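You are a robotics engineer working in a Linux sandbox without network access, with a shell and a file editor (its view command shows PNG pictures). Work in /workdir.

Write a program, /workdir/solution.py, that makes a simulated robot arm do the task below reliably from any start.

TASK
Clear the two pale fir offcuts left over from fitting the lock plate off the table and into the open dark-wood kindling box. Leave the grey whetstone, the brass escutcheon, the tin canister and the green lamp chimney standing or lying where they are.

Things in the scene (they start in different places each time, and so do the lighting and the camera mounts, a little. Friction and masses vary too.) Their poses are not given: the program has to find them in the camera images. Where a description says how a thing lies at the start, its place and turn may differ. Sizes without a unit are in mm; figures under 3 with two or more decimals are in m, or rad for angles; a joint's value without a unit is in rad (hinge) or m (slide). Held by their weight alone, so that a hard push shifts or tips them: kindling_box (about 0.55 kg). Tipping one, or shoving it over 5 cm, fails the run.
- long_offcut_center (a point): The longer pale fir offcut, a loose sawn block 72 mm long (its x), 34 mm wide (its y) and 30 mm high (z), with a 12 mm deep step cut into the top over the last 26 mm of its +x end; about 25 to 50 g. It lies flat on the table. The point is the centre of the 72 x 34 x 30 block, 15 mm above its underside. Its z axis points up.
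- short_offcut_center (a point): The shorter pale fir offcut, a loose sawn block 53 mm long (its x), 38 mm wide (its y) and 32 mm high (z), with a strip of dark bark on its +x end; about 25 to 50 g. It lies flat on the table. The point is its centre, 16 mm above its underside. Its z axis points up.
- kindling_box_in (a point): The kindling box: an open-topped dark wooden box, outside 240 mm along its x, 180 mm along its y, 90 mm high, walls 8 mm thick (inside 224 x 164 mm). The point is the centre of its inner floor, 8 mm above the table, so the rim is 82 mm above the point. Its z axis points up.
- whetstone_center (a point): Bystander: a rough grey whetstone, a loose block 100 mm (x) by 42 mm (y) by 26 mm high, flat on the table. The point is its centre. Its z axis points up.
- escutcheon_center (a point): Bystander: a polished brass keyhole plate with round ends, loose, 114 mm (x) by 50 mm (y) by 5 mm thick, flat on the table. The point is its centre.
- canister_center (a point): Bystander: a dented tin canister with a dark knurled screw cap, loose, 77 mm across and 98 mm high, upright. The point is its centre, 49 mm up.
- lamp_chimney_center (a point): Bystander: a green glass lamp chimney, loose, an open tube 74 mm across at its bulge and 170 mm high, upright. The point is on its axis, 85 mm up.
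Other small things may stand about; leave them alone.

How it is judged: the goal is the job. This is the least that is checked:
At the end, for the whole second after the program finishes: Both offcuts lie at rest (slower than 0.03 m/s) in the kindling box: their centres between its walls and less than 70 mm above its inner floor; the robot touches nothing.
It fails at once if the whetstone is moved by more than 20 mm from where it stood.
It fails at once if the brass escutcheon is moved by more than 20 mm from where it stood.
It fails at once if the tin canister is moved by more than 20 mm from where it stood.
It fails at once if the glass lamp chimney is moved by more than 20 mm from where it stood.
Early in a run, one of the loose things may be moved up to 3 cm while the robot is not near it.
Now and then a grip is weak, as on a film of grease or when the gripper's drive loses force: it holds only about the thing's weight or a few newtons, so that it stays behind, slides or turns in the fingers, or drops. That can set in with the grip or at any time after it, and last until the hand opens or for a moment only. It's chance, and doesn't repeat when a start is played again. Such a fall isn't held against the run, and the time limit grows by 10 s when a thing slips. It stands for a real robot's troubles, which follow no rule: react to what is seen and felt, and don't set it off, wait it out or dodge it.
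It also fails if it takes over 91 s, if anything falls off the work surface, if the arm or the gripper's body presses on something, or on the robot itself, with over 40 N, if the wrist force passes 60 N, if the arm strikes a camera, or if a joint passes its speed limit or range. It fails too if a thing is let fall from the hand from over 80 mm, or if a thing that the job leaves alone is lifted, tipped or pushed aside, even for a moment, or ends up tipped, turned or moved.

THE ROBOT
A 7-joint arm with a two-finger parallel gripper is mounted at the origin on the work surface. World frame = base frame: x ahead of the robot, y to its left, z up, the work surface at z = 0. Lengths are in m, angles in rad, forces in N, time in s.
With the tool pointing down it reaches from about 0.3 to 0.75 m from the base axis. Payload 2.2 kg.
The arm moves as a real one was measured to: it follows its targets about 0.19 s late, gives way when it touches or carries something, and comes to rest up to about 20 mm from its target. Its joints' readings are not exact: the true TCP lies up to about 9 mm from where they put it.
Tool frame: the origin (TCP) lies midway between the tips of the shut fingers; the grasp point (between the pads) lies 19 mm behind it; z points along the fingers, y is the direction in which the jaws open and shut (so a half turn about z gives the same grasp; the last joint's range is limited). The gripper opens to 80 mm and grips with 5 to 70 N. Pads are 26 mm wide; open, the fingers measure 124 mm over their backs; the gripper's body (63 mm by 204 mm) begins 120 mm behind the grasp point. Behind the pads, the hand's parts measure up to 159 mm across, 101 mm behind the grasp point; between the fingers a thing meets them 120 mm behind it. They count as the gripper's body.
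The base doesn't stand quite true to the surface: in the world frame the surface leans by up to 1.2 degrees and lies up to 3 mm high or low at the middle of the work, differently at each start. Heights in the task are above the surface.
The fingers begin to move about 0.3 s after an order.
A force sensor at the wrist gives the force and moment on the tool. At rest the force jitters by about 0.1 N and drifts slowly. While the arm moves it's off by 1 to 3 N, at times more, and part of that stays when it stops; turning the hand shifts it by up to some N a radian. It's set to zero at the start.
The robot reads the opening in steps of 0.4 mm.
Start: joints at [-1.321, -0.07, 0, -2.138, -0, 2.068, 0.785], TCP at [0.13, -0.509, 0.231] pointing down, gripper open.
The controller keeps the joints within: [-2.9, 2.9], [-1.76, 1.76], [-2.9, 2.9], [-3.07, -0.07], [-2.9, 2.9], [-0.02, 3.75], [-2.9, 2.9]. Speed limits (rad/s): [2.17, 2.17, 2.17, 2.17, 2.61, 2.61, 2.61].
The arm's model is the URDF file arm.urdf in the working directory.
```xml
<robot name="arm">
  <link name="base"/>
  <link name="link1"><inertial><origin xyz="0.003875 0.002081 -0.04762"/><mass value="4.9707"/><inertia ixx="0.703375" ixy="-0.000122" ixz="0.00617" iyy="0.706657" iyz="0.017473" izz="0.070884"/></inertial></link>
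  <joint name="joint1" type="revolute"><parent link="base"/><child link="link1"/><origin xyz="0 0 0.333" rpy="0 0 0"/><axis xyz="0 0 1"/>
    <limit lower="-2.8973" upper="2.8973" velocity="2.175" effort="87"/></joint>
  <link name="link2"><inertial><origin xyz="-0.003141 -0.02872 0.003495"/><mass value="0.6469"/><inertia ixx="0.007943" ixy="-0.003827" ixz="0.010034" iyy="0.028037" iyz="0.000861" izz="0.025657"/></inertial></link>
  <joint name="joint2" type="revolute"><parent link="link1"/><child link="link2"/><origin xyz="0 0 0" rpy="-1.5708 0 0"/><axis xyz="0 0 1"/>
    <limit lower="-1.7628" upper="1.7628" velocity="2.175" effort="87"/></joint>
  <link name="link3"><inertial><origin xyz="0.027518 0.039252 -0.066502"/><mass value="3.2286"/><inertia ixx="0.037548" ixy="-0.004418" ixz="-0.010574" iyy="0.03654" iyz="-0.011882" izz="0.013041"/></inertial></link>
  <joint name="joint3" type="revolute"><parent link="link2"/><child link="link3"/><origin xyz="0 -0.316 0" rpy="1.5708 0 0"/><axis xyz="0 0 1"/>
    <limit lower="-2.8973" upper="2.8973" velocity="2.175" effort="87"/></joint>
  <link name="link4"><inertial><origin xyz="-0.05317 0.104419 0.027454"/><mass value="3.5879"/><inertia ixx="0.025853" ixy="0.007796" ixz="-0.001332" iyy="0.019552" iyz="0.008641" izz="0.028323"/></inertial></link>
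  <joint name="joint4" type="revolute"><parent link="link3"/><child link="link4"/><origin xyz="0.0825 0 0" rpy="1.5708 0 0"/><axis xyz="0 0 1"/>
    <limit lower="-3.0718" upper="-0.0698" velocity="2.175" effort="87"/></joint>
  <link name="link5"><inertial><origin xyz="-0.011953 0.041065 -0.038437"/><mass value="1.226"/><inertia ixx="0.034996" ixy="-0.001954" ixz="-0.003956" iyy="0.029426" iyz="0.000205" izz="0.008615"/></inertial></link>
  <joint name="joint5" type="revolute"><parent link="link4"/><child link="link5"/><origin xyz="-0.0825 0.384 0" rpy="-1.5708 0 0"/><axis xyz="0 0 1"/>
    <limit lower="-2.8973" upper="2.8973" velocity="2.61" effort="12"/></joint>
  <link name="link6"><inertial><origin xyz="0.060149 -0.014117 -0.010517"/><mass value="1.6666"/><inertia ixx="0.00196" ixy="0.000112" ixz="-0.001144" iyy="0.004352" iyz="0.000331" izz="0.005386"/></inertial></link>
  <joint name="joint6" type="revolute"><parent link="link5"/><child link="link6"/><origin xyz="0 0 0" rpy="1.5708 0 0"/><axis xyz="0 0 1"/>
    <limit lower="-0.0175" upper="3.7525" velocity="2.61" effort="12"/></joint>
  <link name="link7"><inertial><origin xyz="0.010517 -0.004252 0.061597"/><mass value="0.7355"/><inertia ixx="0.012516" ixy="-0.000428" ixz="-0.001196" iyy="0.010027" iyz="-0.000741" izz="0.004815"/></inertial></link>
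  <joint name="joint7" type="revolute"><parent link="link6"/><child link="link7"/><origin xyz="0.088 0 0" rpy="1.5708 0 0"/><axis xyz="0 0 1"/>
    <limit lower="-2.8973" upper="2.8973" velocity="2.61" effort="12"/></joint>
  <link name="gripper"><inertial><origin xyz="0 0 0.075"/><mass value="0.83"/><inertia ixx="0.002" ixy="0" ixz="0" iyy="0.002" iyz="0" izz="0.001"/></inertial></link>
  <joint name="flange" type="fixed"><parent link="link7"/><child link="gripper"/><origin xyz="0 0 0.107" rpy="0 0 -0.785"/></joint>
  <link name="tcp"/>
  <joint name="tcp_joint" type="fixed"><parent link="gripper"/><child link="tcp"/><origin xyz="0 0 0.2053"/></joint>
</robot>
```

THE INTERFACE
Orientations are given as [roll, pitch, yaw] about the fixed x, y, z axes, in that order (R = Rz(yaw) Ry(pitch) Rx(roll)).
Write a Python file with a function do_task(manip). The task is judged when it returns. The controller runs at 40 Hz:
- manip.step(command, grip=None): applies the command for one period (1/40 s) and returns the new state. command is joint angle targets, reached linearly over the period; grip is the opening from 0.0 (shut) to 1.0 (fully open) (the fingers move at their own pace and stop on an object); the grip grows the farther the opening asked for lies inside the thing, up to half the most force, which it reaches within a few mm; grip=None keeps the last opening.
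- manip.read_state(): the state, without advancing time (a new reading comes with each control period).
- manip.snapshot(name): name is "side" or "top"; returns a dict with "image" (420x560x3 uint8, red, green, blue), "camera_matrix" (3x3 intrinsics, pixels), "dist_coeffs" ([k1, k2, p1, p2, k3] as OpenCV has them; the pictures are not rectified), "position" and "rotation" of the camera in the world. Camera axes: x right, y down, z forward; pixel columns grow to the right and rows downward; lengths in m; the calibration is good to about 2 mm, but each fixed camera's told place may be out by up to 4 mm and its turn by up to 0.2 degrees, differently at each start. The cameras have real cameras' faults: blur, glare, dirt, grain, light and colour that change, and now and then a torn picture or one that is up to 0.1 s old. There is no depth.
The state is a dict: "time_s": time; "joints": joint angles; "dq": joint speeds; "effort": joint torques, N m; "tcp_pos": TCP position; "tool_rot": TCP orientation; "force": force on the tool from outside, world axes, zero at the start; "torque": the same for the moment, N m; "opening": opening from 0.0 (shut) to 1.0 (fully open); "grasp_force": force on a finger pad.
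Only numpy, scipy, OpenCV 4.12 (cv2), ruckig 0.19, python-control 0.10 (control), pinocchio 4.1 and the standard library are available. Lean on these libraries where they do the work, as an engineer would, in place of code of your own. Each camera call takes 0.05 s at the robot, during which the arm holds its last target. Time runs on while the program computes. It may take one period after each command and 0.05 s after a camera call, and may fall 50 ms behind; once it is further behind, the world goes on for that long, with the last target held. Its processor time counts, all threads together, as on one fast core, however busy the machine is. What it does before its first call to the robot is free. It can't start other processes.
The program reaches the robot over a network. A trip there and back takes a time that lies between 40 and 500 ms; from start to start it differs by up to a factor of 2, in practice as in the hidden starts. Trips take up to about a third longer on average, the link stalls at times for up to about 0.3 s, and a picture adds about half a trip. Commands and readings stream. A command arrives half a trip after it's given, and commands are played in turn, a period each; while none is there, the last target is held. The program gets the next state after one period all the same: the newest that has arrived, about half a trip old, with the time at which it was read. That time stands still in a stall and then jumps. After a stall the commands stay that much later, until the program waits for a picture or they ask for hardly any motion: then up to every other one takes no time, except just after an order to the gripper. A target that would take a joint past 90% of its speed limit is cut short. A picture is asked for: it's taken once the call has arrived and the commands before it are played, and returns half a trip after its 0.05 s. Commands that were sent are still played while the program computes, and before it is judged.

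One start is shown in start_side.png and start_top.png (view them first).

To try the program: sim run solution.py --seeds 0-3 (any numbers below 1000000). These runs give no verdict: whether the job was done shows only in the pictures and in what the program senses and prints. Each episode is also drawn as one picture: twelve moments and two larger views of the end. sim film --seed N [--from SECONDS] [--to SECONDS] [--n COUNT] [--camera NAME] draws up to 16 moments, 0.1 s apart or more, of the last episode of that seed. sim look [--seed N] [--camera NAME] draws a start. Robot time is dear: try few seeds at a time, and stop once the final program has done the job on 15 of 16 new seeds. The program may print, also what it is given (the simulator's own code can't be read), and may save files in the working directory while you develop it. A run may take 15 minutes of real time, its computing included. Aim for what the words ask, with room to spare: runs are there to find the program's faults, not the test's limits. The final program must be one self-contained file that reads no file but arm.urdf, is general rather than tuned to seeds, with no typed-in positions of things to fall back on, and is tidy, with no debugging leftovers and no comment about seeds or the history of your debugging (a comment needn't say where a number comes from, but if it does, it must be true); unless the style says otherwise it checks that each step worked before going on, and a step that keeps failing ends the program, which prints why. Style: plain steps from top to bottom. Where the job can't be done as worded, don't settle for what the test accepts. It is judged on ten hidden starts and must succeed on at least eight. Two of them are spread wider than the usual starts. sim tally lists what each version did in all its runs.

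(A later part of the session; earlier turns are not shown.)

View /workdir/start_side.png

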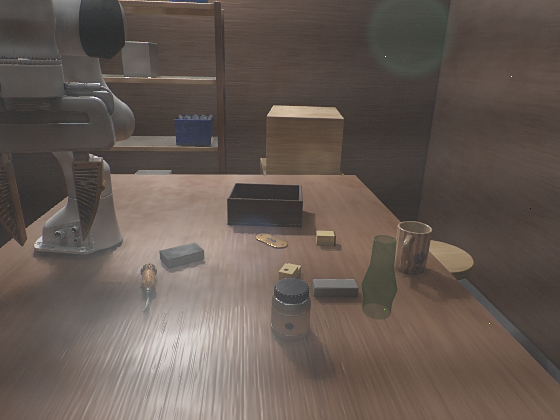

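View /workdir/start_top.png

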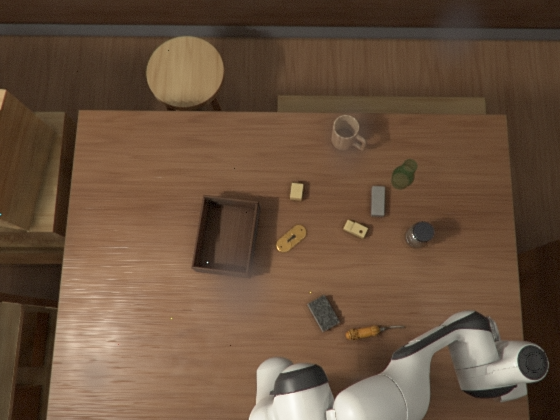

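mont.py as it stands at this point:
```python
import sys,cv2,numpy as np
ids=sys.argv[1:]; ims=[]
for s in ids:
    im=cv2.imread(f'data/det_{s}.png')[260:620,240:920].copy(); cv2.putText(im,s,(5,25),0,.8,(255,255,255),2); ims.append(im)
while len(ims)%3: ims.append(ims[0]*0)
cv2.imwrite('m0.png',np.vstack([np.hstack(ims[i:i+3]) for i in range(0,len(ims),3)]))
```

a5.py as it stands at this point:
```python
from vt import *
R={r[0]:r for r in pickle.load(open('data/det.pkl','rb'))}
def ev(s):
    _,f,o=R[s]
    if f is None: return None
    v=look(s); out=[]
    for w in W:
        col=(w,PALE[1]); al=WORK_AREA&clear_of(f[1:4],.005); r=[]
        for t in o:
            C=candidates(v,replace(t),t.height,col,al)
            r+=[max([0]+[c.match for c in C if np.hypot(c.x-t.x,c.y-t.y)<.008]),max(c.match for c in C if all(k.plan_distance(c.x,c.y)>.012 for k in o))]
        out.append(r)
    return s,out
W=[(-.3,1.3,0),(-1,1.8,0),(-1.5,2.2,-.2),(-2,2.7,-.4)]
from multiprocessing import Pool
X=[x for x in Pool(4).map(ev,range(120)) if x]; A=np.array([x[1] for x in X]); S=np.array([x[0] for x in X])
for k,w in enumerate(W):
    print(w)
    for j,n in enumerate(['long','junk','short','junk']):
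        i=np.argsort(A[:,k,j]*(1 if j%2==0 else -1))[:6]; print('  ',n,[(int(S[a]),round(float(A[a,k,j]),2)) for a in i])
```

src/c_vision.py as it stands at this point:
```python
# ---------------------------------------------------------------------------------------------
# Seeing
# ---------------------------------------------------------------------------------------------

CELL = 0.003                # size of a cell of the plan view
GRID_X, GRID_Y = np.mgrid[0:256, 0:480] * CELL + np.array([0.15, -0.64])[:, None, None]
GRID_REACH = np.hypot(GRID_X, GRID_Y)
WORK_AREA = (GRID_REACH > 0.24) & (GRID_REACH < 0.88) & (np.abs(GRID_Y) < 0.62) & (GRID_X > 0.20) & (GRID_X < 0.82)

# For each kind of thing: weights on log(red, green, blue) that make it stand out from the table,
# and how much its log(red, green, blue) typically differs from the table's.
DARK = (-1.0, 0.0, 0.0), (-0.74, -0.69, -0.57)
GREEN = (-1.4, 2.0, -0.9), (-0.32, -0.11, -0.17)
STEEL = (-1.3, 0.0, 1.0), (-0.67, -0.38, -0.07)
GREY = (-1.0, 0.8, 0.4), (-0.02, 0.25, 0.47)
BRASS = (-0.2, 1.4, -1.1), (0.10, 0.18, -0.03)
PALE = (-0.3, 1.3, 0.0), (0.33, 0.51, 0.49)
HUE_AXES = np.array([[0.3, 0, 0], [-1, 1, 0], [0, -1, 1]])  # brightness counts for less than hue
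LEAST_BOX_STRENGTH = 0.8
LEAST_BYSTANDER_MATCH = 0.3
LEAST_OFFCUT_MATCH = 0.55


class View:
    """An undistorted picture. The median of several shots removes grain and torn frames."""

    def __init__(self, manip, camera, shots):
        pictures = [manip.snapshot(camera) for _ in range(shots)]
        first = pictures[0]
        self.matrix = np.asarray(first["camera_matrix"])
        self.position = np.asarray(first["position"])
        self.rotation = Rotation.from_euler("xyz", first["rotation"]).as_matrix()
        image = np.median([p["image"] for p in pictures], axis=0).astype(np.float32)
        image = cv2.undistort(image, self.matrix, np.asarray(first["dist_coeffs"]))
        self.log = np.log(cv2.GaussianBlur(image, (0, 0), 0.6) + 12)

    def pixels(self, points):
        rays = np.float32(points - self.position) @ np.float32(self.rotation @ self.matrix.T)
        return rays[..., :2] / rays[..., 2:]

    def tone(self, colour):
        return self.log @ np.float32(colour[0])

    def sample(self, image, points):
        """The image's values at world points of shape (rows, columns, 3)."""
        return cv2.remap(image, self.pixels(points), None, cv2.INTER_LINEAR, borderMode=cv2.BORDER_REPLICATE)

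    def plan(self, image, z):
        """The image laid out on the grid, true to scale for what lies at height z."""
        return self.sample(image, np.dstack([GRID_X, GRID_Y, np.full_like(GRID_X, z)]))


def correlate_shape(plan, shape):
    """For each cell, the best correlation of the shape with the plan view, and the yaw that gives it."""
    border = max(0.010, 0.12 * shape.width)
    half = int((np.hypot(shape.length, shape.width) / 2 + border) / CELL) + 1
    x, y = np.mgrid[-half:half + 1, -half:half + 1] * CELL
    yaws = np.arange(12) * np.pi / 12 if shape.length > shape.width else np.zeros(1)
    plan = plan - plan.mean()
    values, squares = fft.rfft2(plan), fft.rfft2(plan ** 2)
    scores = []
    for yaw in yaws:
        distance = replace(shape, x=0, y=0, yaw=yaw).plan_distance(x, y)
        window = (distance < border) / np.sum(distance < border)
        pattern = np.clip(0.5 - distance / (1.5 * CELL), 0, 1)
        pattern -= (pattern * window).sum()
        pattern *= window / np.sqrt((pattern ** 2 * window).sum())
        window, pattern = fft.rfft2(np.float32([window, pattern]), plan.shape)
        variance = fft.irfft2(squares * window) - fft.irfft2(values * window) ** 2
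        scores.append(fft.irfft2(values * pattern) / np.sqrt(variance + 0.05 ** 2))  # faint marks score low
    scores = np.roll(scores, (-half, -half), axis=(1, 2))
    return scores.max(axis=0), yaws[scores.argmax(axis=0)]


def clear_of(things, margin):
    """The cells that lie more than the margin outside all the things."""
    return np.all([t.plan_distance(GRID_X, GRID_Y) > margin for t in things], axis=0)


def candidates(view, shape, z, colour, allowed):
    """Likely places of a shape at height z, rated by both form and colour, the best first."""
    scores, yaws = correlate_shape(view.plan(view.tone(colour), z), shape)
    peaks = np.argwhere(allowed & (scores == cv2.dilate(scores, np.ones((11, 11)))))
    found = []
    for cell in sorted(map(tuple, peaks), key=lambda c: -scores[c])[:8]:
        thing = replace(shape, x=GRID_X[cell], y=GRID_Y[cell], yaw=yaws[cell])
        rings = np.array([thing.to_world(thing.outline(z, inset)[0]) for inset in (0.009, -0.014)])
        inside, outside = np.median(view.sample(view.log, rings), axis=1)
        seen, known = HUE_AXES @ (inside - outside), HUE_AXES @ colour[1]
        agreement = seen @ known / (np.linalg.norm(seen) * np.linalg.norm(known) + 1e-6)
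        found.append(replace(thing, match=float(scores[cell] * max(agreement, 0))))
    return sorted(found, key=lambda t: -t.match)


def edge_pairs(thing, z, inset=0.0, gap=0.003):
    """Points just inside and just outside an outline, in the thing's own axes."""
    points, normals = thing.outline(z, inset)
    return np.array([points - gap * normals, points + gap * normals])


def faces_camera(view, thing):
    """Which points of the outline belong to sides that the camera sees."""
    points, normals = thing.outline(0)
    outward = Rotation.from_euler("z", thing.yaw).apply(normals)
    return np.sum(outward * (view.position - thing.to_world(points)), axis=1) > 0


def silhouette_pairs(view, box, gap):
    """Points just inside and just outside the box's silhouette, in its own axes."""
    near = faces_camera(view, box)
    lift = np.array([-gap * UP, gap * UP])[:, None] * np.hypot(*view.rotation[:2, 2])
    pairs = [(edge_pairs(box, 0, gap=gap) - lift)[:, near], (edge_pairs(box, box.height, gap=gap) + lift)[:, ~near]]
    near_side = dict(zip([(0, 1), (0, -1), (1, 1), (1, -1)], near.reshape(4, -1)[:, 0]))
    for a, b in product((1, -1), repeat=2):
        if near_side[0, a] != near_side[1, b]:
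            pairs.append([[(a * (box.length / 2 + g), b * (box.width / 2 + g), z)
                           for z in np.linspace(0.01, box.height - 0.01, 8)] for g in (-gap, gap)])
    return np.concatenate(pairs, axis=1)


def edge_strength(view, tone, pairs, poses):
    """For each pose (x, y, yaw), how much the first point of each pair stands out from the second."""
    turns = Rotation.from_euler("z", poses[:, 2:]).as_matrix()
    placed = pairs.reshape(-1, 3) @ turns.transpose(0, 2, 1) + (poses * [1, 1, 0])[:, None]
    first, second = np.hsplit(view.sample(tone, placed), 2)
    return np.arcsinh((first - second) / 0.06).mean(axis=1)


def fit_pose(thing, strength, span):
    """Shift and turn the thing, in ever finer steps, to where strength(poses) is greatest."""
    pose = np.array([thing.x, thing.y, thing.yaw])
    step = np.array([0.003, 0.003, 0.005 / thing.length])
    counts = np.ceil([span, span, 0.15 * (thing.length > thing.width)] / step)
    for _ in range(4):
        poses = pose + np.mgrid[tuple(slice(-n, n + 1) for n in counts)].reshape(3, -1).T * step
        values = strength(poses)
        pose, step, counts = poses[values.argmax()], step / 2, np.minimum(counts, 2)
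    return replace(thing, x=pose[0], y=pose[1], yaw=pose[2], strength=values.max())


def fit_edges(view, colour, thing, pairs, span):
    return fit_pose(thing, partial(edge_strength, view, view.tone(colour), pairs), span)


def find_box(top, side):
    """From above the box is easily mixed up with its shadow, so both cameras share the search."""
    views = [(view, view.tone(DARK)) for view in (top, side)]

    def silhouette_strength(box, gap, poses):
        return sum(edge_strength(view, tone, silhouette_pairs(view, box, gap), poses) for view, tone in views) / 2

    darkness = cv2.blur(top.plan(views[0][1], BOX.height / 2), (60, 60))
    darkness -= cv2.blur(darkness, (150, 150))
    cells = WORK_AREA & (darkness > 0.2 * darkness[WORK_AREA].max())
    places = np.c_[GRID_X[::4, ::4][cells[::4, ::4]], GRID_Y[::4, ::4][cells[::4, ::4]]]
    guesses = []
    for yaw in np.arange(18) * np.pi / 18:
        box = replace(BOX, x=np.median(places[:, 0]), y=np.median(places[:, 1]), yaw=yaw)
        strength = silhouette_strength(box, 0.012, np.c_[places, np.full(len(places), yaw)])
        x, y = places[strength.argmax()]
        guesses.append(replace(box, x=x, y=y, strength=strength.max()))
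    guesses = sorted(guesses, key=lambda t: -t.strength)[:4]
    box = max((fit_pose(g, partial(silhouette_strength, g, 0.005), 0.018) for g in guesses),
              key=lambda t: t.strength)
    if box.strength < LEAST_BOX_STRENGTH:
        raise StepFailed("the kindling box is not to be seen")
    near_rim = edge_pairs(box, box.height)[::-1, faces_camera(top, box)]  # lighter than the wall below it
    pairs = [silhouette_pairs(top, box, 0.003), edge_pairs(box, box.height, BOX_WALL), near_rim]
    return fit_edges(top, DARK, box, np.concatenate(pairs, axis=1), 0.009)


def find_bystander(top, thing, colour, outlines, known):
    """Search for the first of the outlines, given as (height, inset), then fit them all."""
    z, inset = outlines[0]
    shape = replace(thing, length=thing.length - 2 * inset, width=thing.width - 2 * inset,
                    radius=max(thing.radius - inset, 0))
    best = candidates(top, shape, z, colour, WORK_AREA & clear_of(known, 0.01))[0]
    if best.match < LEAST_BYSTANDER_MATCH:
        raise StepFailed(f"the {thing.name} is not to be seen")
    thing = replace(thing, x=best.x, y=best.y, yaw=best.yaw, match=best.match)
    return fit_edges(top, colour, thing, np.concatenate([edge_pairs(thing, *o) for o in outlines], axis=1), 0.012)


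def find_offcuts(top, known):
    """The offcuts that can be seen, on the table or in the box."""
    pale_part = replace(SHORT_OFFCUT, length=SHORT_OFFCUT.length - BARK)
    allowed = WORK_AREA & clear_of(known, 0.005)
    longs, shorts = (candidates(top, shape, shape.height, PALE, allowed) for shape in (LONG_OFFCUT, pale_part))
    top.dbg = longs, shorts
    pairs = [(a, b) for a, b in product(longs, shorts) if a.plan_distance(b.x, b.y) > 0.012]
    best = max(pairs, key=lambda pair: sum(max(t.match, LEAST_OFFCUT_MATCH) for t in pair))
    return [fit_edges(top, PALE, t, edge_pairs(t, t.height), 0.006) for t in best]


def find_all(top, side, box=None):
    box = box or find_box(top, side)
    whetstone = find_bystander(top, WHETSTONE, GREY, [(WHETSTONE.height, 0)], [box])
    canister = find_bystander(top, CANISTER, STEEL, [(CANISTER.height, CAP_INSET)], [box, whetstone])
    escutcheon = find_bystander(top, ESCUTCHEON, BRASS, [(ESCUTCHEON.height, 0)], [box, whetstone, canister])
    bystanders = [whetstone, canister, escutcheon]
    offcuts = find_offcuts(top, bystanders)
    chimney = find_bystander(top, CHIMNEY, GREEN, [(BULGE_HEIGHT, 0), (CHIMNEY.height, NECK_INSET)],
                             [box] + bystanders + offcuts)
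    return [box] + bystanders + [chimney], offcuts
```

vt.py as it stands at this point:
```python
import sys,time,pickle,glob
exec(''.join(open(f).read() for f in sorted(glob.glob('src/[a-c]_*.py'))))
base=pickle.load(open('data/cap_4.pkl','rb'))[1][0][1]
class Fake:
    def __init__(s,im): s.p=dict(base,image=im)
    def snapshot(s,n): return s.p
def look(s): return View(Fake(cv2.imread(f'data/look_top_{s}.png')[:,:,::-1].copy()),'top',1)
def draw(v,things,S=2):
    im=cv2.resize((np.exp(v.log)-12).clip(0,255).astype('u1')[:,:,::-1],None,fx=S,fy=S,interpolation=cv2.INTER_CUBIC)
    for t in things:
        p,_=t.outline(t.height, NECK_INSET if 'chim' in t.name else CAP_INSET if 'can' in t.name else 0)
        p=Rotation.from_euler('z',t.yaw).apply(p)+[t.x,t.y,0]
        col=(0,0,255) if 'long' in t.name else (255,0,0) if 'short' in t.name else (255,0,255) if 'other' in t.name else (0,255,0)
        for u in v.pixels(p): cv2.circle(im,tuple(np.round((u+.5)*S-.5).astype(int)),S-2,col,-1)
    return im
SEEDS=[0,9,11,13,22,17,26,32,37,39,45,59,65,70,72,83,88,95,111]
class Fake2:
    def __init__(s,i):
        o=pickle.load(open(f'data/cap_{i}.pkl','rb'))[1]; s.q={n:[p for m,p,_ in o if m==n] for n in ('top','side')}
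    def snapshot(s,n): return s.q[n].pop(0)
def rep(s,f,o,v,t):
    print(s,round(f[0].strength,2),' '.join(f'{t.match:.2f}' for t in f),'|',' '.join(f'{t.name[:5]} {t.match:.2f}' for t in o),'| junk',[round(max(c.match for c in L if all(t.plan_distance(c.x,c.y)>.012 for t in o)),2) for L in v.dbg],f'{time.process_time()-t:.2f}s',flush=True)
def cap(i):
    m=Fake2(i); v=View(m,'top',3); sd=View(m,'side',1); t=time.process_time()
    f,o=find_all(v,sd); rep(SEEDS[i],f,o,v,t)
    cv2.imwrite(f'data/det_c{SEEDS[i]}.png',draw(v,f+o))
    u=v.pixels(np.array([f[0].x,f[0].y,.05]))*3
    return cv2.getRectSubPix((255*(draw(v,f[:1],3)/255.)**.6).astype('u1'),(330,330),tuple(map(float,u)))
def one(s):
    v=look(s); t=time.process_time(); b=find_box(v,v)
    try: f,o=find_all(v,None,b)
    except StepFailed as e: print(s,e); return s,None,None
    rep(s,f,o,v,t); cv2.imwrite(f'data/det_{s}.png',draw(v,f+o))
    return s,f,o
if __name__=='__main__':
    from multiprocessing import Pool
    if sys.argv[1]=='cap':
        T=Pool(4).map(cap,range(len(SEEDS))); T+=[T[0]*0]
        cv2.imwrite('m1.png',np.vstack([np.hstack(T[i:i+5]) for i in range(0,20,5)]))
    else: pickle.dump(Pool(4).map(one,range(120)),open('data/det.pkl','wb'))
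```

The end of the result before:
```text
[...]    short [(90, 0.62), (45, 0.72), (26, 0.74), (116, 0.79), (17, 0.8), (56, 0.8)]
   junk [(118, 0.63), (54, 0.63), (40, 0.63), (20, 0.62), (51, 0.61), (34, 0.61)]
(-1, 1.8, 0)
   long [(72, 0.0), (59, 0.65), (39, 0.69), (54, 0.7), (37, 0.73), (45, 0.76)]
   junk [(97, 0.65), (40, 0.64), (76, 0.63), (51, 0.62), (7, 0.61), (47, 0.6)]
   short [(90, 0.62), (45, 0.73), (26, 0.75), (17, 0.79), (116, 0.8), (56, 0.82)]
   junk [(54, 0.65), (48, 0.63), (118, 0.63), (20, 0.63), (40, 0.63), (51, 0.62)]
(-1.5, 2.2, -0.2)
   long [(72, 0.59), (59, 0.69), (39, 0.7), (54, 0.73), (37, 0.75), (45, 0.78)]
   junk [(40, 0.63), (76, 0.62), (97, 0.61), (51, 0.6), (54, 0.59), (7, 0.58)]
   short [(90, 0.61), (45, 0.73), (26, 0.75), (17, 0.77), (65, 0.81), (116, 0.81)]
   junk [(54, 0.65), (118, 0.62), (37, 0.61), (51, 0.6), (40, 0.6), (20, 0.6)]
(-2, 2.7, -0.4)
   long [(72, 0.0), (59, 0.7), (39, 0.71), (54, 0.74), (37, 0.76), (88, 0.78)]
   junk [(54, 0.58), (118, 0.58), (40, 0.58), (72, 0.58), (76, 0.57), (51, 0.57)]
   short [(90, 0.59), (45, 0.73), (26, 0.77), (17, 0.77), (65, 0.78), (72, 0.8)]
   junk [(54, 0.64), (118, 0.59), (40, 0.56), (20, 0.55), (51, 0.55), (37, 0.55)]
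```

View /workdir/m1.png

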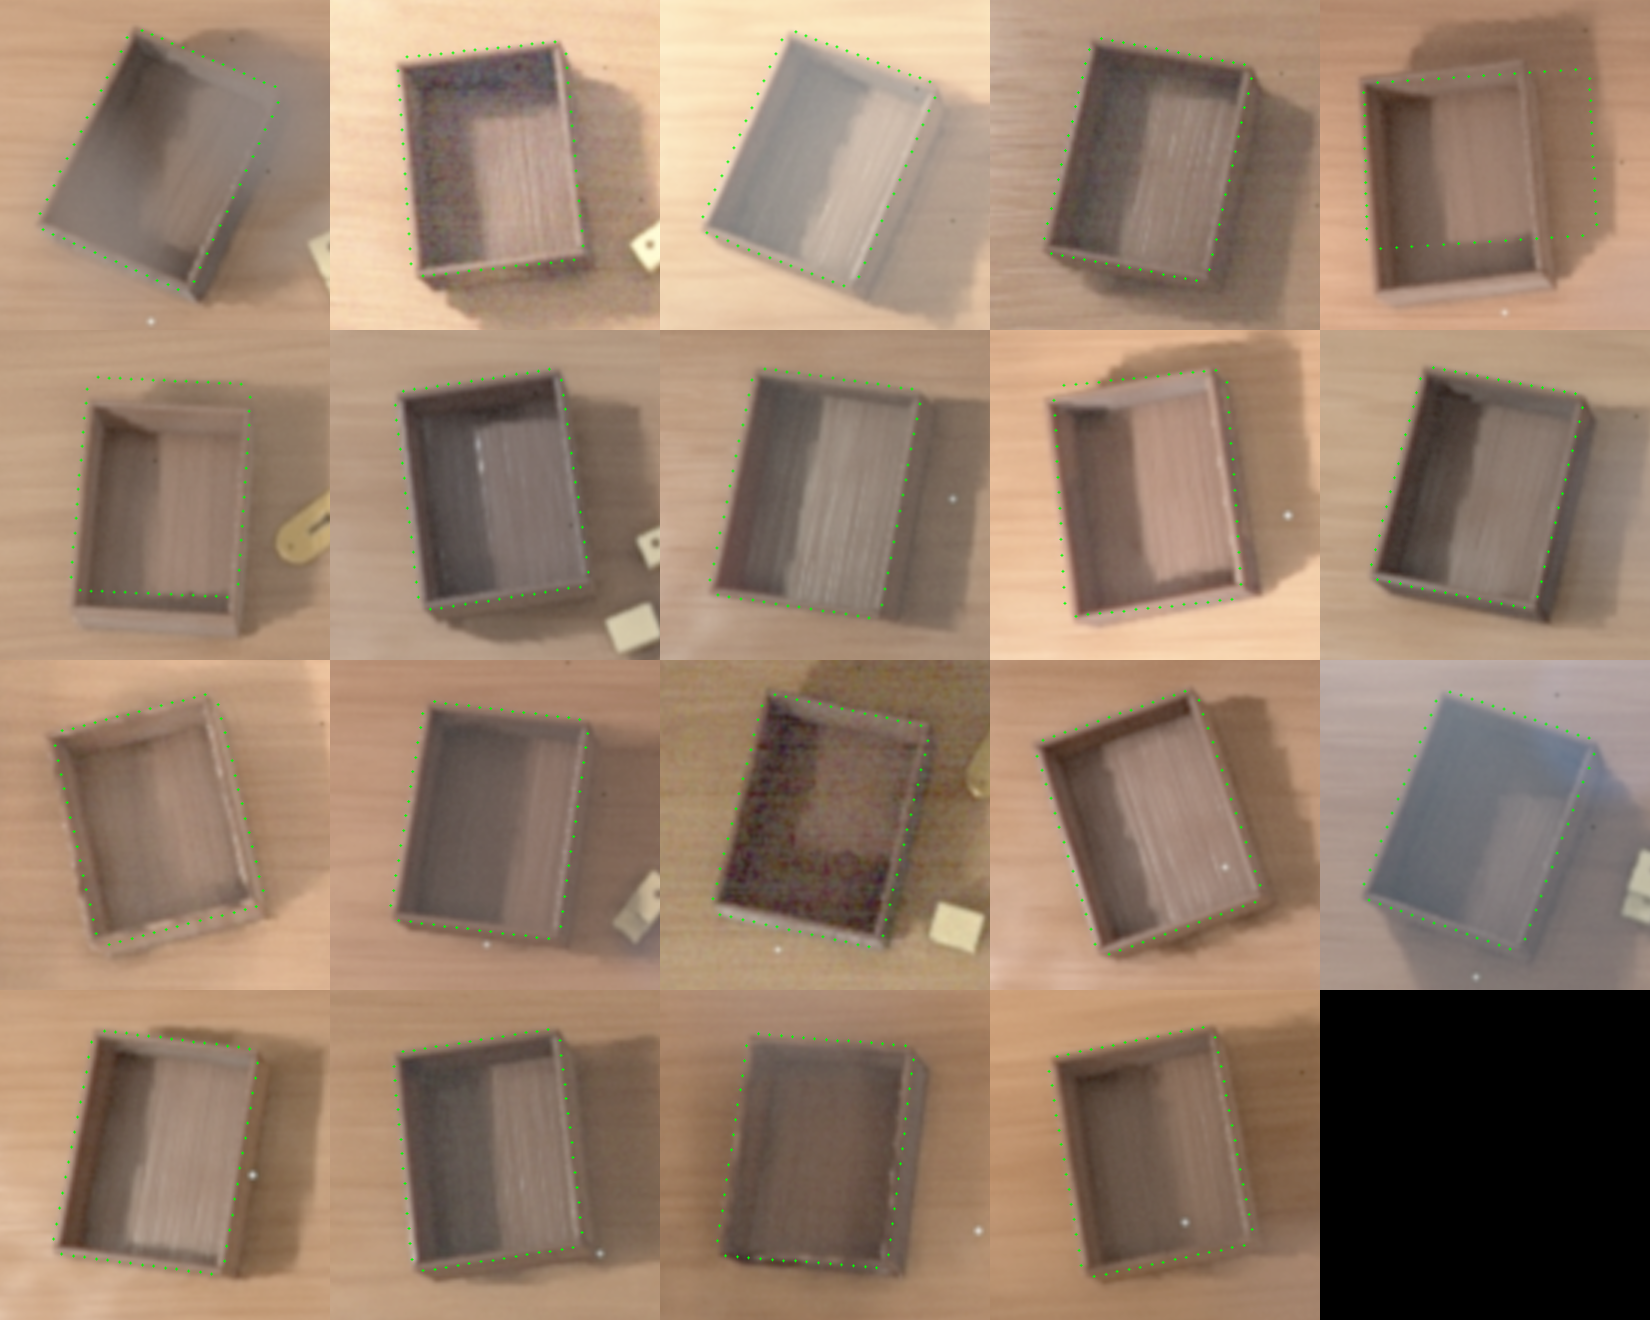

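```bash
cd /workdir; cat > a6.py <<'E'
from vt import *
T=[]
for s in (22,17,37,83):
    m=Fake2(SEEDS.index(s)); v=View(m,'top',3); sd=View(m,'side',1); b=find_box(v,sd); row=[]
    for w in (v,sd):
        pr=silhouette_pairs(w,b,.005); im=draw(w,[],4)
        for P,c in zip(pr,[(0,255,0),(0,0,255)]):
            for u in w.pixels(b.to_world(P)): cv2.circle(im,tuple(np.round((u+.5)*4-.5).astype(int)),1,c,-1)
        row.append(cv2.getRectSubPix(im,(450,450),tuple(map(float,4*w.pixels(np.array([b.x,b.y,.05]))))))
        print(s,edge_strength(w,w.tone(DARK),pr,np.array([[b.x,b.y,b.yaw]])))
    T.append(np.vstack(row))
cv2.imwrite('m1.png',np.hstack(T))
E
python a6.py; python mont.py 72 59 90 54 40 97
```

View /workdir/m1.png

View /workdir/m0.png

```text
22 [1.3462039]
22 [1.8759474]
17 [1.450726]
17 [1.026115]
37 [1.5102789]
37 [0.9462543]
83 [1.3285048]
83 [1.1378393]
```

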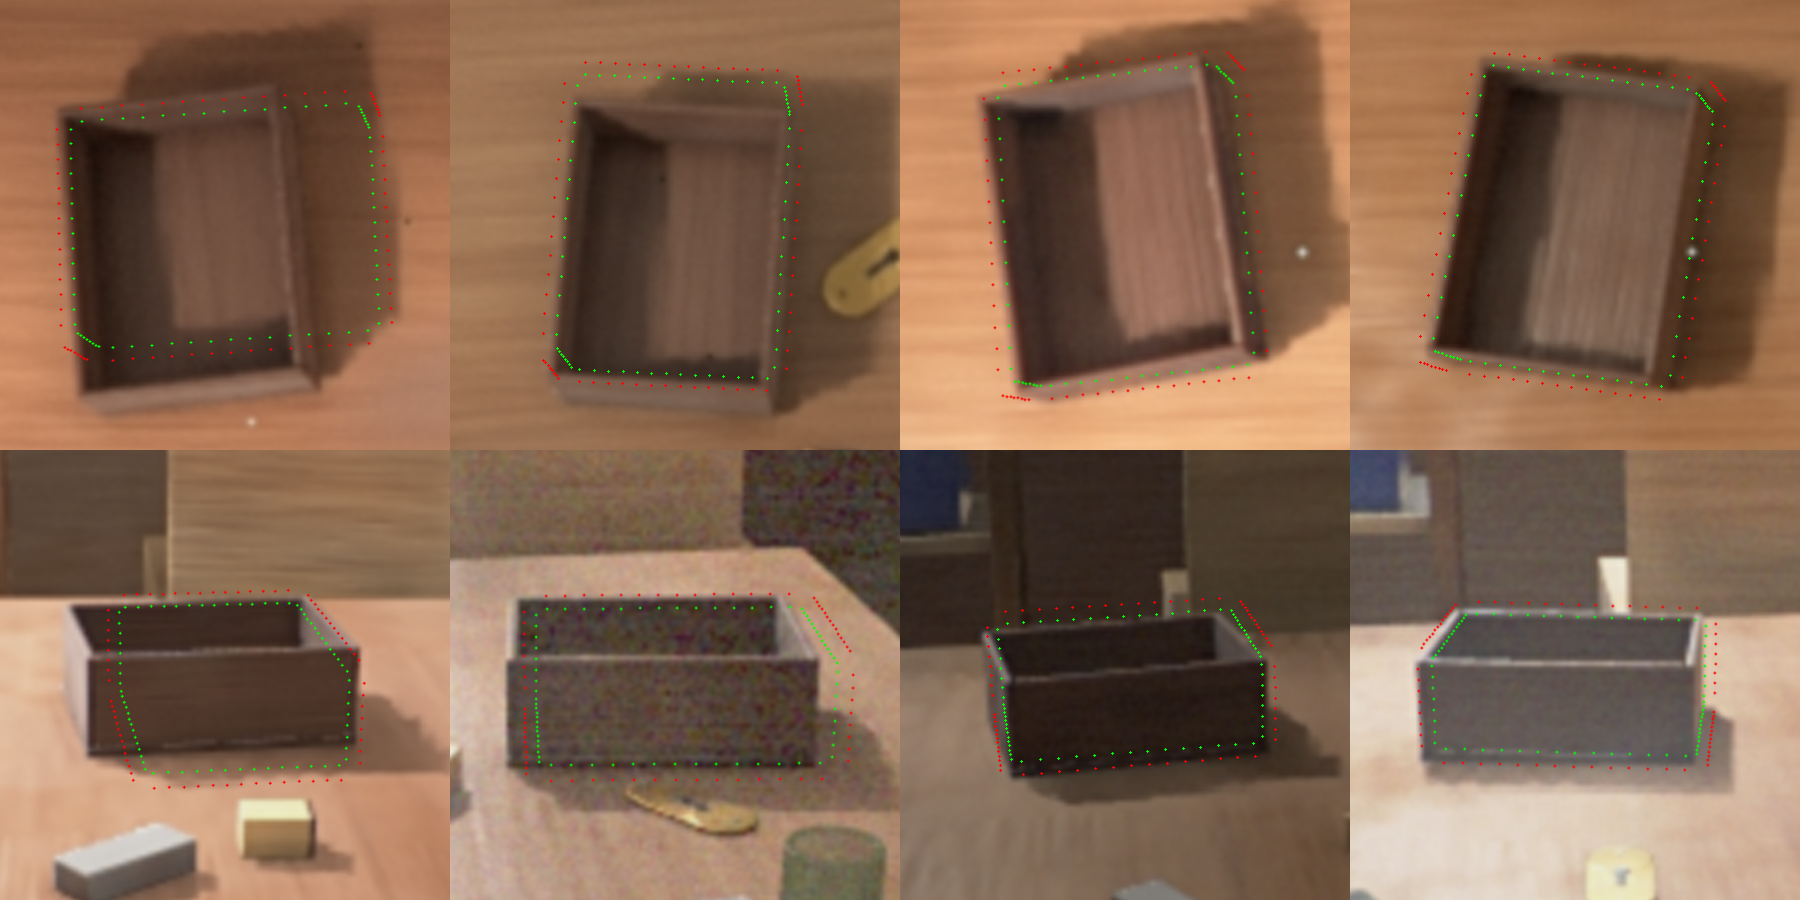

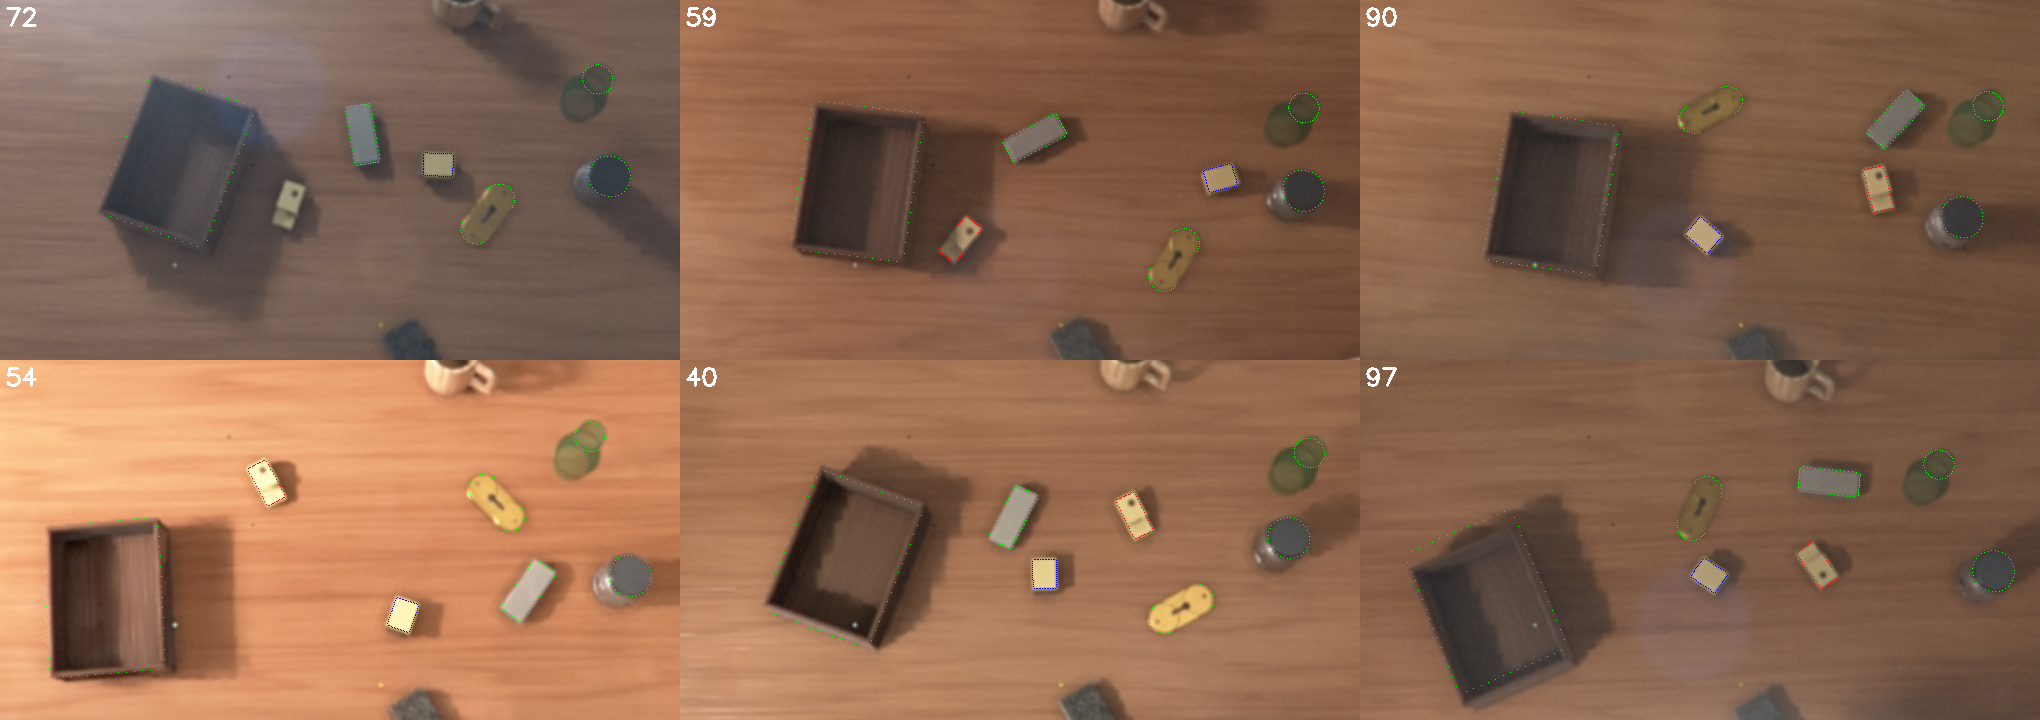

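```bash
cd /workdir; python - <<'E'
s=open('src/c_vision.py').read()
a=s.index("def faces_camera"); b=s.index("def edge_strength")
s=s[:a]+s[b:]
a=s.index("def find_box"); b=s.index("def find_bystander")
s=s[:a]+'''def box_wires():
    """The box's edges as (end, end, side): an edge shows when the side it names faces the camera."""
    wires = []
    corners = np.array([[1, 1], [-1, 1], [-1, -1], [1, -1]])
    outer = np.array([BOX.length, BOX.width]) / 2
    for a, b in zip(corners, np.roll(corners, 1, axis=0)):
        side = np.r_[(a + b) / 2, 0]
        for half, z, shown_by in [(outer, BOX.height, UP), (outer - BOX_WALL, BOX.height, UP), (outer, 0, side)]:
            wires.append([np.r_[a * half, z], np.r_[b * half, z], shown_by])
        wires += [[np.r_[c * outer, 0], np.r_[c * outer, BOX.height], side] for c in (a, b)]
    return np.array(wires)


BOX_WIRES = box_wires()


def wire_strength(view, gap, poses):
    """For each pose of the box, the mean change of colour across its edges, `gap` pixels to either side."""
    wires = place(BOX_WIRES.reshape(-1, 3), poses).reshape(len(poses), -1, 3, 3)
    sides = wires[:, :, 2] - (poses * [1, 1, 0])[:, None]
    shown = np.sum(sides * (view.position - wires[:, :, 0]), axis=-1) > 0
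    start, end = view.pixels(wires[:, :, 0]), view.pixels(wires[:, :, 1])
    lengths = np.linalg.norm(end - start, axis=-1)
    across = (end - start)[..., ::-1] * np.float32([gap, -gap]) / lengths[..., None]
    along = start[:, :, None] + (end - start)[:, :, None] * np.linspace(0.07, 0.93, 8, dtype=np.float32)[:, None]
    one, other = (cv2.remap(view.hues, (along + sign * across[:, :, None]).reshape(len(poses), -1, 2), None,
                            cv2.INTER_LINEAR, borderMode=cv2.BORDER_REPLICATE) for sign in (1, -1))
    change = (one - other).reshape(*lengths.shape, 8, 3)
    change = sum(change[:, :, k] for k in range(8)) / 8
    return np.average(np.arcsinh(np.linalg.norm(change, axis=-1) / 0.02), axis=1, weights=lengths * shown)


def find_box(top, side):
    """From above the box is easily mixed up with its shadow, so both cameras share the search."""
    def strength(gap, poses):
        return (wire_strength(top, gap, poses) + wire_strength(side, gap + 0.5, poses)) / 2

    darkness = cv2.blur(top.plan(-top.log[..., 0], BOX.height / 2), (60, 60))
    darkness -= cv2.blur(darkness, (150, 150))
    cells = (WORK_AREA & (darkness > 0.3 * darkness[WORK_AREA].max()))[::4, ::4]
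    places = np.c_[GRID_X[::4, ::4][cells], GRID_Y[::4, ::4][cells]]
    guesses = []
    for yaw in np.arange(20) * np.pi / 20:
        values = strength(2.0, np.c_[places, np.full(len(places), yaw)])
        x, y = places[values.argmax()]
        guesses.append(replace(BOX, x=x, y=y, yaw=yaw, strength=values.max()))
    guesses.sort(key=lambda t: -t.strength)
    fits=[fit_pose(g, partial(strength, 1.0), 0.012) for g in guesses[:5]]
    box = max(fits, key=lambda t: t.strength)
    top.dbg2=round(box.strength,2),round(max([0]+[t.strength for t in fits if np.hypot(t.x-box.x,t.y-box.y)>.012 or abs(np.sin(t.yaw-box.yaw))>.3]),2)
    if box.strength < LEAST_BOX_STRENGTH:
        raise StepFailed("the kindling box is not to be seen")
    return fit_pose(box, partial(wire_strength, top, 0.8), 0.006)


'''+s[b:]
s=s.replace('''def edge_strength(view, tone, pairs, poses):
    """For each pose (x, y, yaw), how much the first point of each pair stands out from the second."""
    turns = Rotation.from_euler("z", poses[:, 2:]).as_matrix()
    placed = pairs.reshape(-1, 3) @ turns.transpose(0, 2, 1) + (poses * [1, 1, 0])[:, None]
    first, second = np.hsplit(view.sample(tone, placed), 2)
''','''def place(points, poses):
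    """The points (n, 3) of a thing, for each of its poses (x, y, yaw)."""
    turns = Rotation.from_euler("z", poses[:, 2:]).as_matrix()
    return points @ turns.transpose(0, 2, 1) + (poses * [1, 1, 0])[:, None]


def edge_strength(view, tone, pairs, poses):
    """For each pose, how much the first point of each pair stands out from the second."""
    first, second = np.hsplit(view.sample(tone, place(pairs.reshape(-1, 3), poses)), 2)
''')
s=s.replace("+ 12)\n","+ 12)\n        self.hues = self.log @ np.float32(HUE_AXES.T)\n        self.table = np.median(self.plan(self.log, 0)[WORK_AREA], axis=0)\n")
s=s.replace('''        inside, outside = np.median(view.sample(view.log, rings), axis=1)
        seen, known = HUE_AXES @ (inside - outside), HUE_AXES @ colour[1]''','''        inside, outside = np.exp(np.median(view.sample(view.log, rings), axis=1) - view.table)
        seen, known = HUE_AXES @ (inside - outside), HUE_AXES @ np.expm1(colour[1])  # haze cancels out''')
s=s.replace("DARK = (-1.0, 0.0, 0.0), (-0.74, -0.69, -0.57)\n","").replace("PALE = (-0.3, 1.3, 0.0)","PALE = (-1.5, 2.2, -0.2)")
open('src/c_vision.py','w').write(s)
E
sed -i "s/round(f\[0\].strength,2)/v.dbg2/" vt.py
export OMP_NUM_THREADS=1 OPENBLAS_NUM_THREADS=1; python vt.py cap | sort -n; python vt.py look > look.txt; grep seen look.txt;  sed -i 's/^W=.*/W=[(-.3,1.3,0),(-1.5,2.2,-.2),(-2,2.7,-.4)]/' a5.py; python a5.py
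```

View /workdir/m1.png

```text
0 (np.float32(2.54), 0) 0.00 0.89 0.90 0.80 0.68 | long  0.86 short 0.87 | junk [0.43, 0.49] 0.93s
9 (np.float32(2.35), np.float32(1.98)) 0.00 0.93 0.91 0.75 0.68 | long  0.86 short 0.88 | junk [0.47, 0.45] 0.92s
11 (np.float32(2.17), np.float32(1.78)) 0.00 0.84 0.89 0.67 0.66 | long  0.90 short 0.86 | junk [0.45, 0.47] 1.13s
13 (np.float32(2.41), np.float32(2.18)) 0.00 0.87 0.92 0.80 0.68 | long  0.86 short 0.85 | junk [0.45, 0.48] 1.38s
17 (np.float32(2.19), np.float32(1.79)) 0.00 0.89 0.88 0.76 0.72 | long  0.86 short 0.82 | junk [0.39, 0.46] 0.97s
22 (np.float32(2.42), np.float32(1.74)) 0.00 0.84 0.90 0.83 0.69 | long  0.86 short 0.88 | junk [0.39, 0.47] 0.98s
26 (np.float32(2.5), np.float32(1.89)) 0.00 0.89 0.91 0.79 0.71 | long  0.82 short 0.83 | junk [0.4, 0.47] 1.15s
32 (np.float32(2.52), np.float32(2.23)) 0.00 0.85 0.91 0.72 0.66 | long  0.83 short 0.87 | junk [0.42, 0.45] 0.89s
37 (np.float32(2.28), np.float32(1.87)) 0.00 0.91 0.87 0.61 0.70 | long  0.78 short 0.84 | junk [0.42, 0.48] 1.02s
39 (np.float32(2.22), np.float32(1.51)) 0.00 0.92 0.91 0.71 0.68 | long  0.75 short 0.84 | junk [0.41, 0.45] 0.96s
45 (np.float32(2.15), np.float32(1.51)) 0.00 0.90 0.89 0.76 0.71 | long  0.83 short 0.83 | junk [0.48, 0.48] 1.01s
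59 (np.float32(2.55), np.float32(1.96)) 0.00 0.92 0.90 0.78 0.69 | long  0.78 short 0.86 | junk [0.48, 0.5] 0.97s
65 (np.float32(2.5), np.float32(2.38)) 0.00 0.88 0.88 0.66 0.66 | long  0.79 short 0.85 | junk [0.46, 0.52] 0.98s
70 (np.float32(2.07), np.float32(1.29)) 0.00 0.89 0.89 0.78 0.70 | long  0.86 short 0.87 | junk [0.42, 0.45] 0.92s
72 (np.float32(2.33), 0) 0.00 0.84 0.86 0.67 0.64 | long  0.69 short 0.83 | junk [0.53, 0.47] 1.05s
83 (np.float32(2.24), np.float32(1.51)) 0.00 0.88 0.89 0.58 0.72 | long  0.87 short 0.89 | junk [0.46, 0.45] 0.97s
88 (np.float32(2.24), np.float32(1.85)) 0.00 0.85 0.91 0.78 0.44 | long  0.77 short 0.87 | junk [0.43, 0.41] 0.90s
95 (np.float32(2.22), 0) 0.00 0.90 0.87 0.70 0.71 | long  0.91 short 0.92 | junk [0.47, 0.53] 0.91s
111 (np.float32(2.57), np.float32(1.82)) 0.00 0.88 0.89 0.72 0.71 | long  0.85 short 0.90 | junk [0.45, 0.48] 0.91s
(-0.3, 1.3, 0)
   long [(54, 0.68), (72, 0.69), (37, 0.72), (39, 0.73), (18, 0.76), (45, 0.76)]
   junk [(97, 0.65), (40, 0.65), (51, 0.62), (20, 0.6), (7, 0.6), (47, 0.59)]
   short [(45, 0.72), (90, 0.75), (116, 0.8), (56, 0.81), (37, 0.81), (26, 0.81)]
   junk [(118, 0.63), (54, 0.63), (40, 0.62), (20, 0.61), (51, 0.6), (97, 0.6)]
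(-1.5, 2.2, -0.2)
   long [(72, 0.69), (54, 0.73), (39, 0.74), (37, 0.75), (45, 0.79), (65, 0.79)]
   junk [(40, 0.62), (97, 0.6), (51, 0.59), (54, 0.58), (7, 0.57), (62, 0.57)]
   short [(45, 0.74), (90, 0.74), (72, 0.82), (17, 0.82), (65, 0.82), (116, 0.82)]
   junk [(54, 0.65), (118, 0.61), (40, 0.6), (51, 0.59), (20, 0.58), (97, 0.57)]
(-2, 2.7, -0.4)
   long [(72, 0.68), (39, 0.75), (54, 0.75), (37, 0.76), (76, 0.78), (88, 0.79)]
   junk [(54, 0.58), (40, 0.57), (118, 0.57), (51, 0.56), (77, 0.55), (84, 0.54)]
   short [(90, 0.72), (45, 0.74), (65, 0.79), (72, 0.8), (17, 0.81), (116, 0.82)]
   junk [(54, 0.63), (118, 0.58), (40, 0.55), (20, 0.55), (68, 0.54), (51, 0.54)]
```

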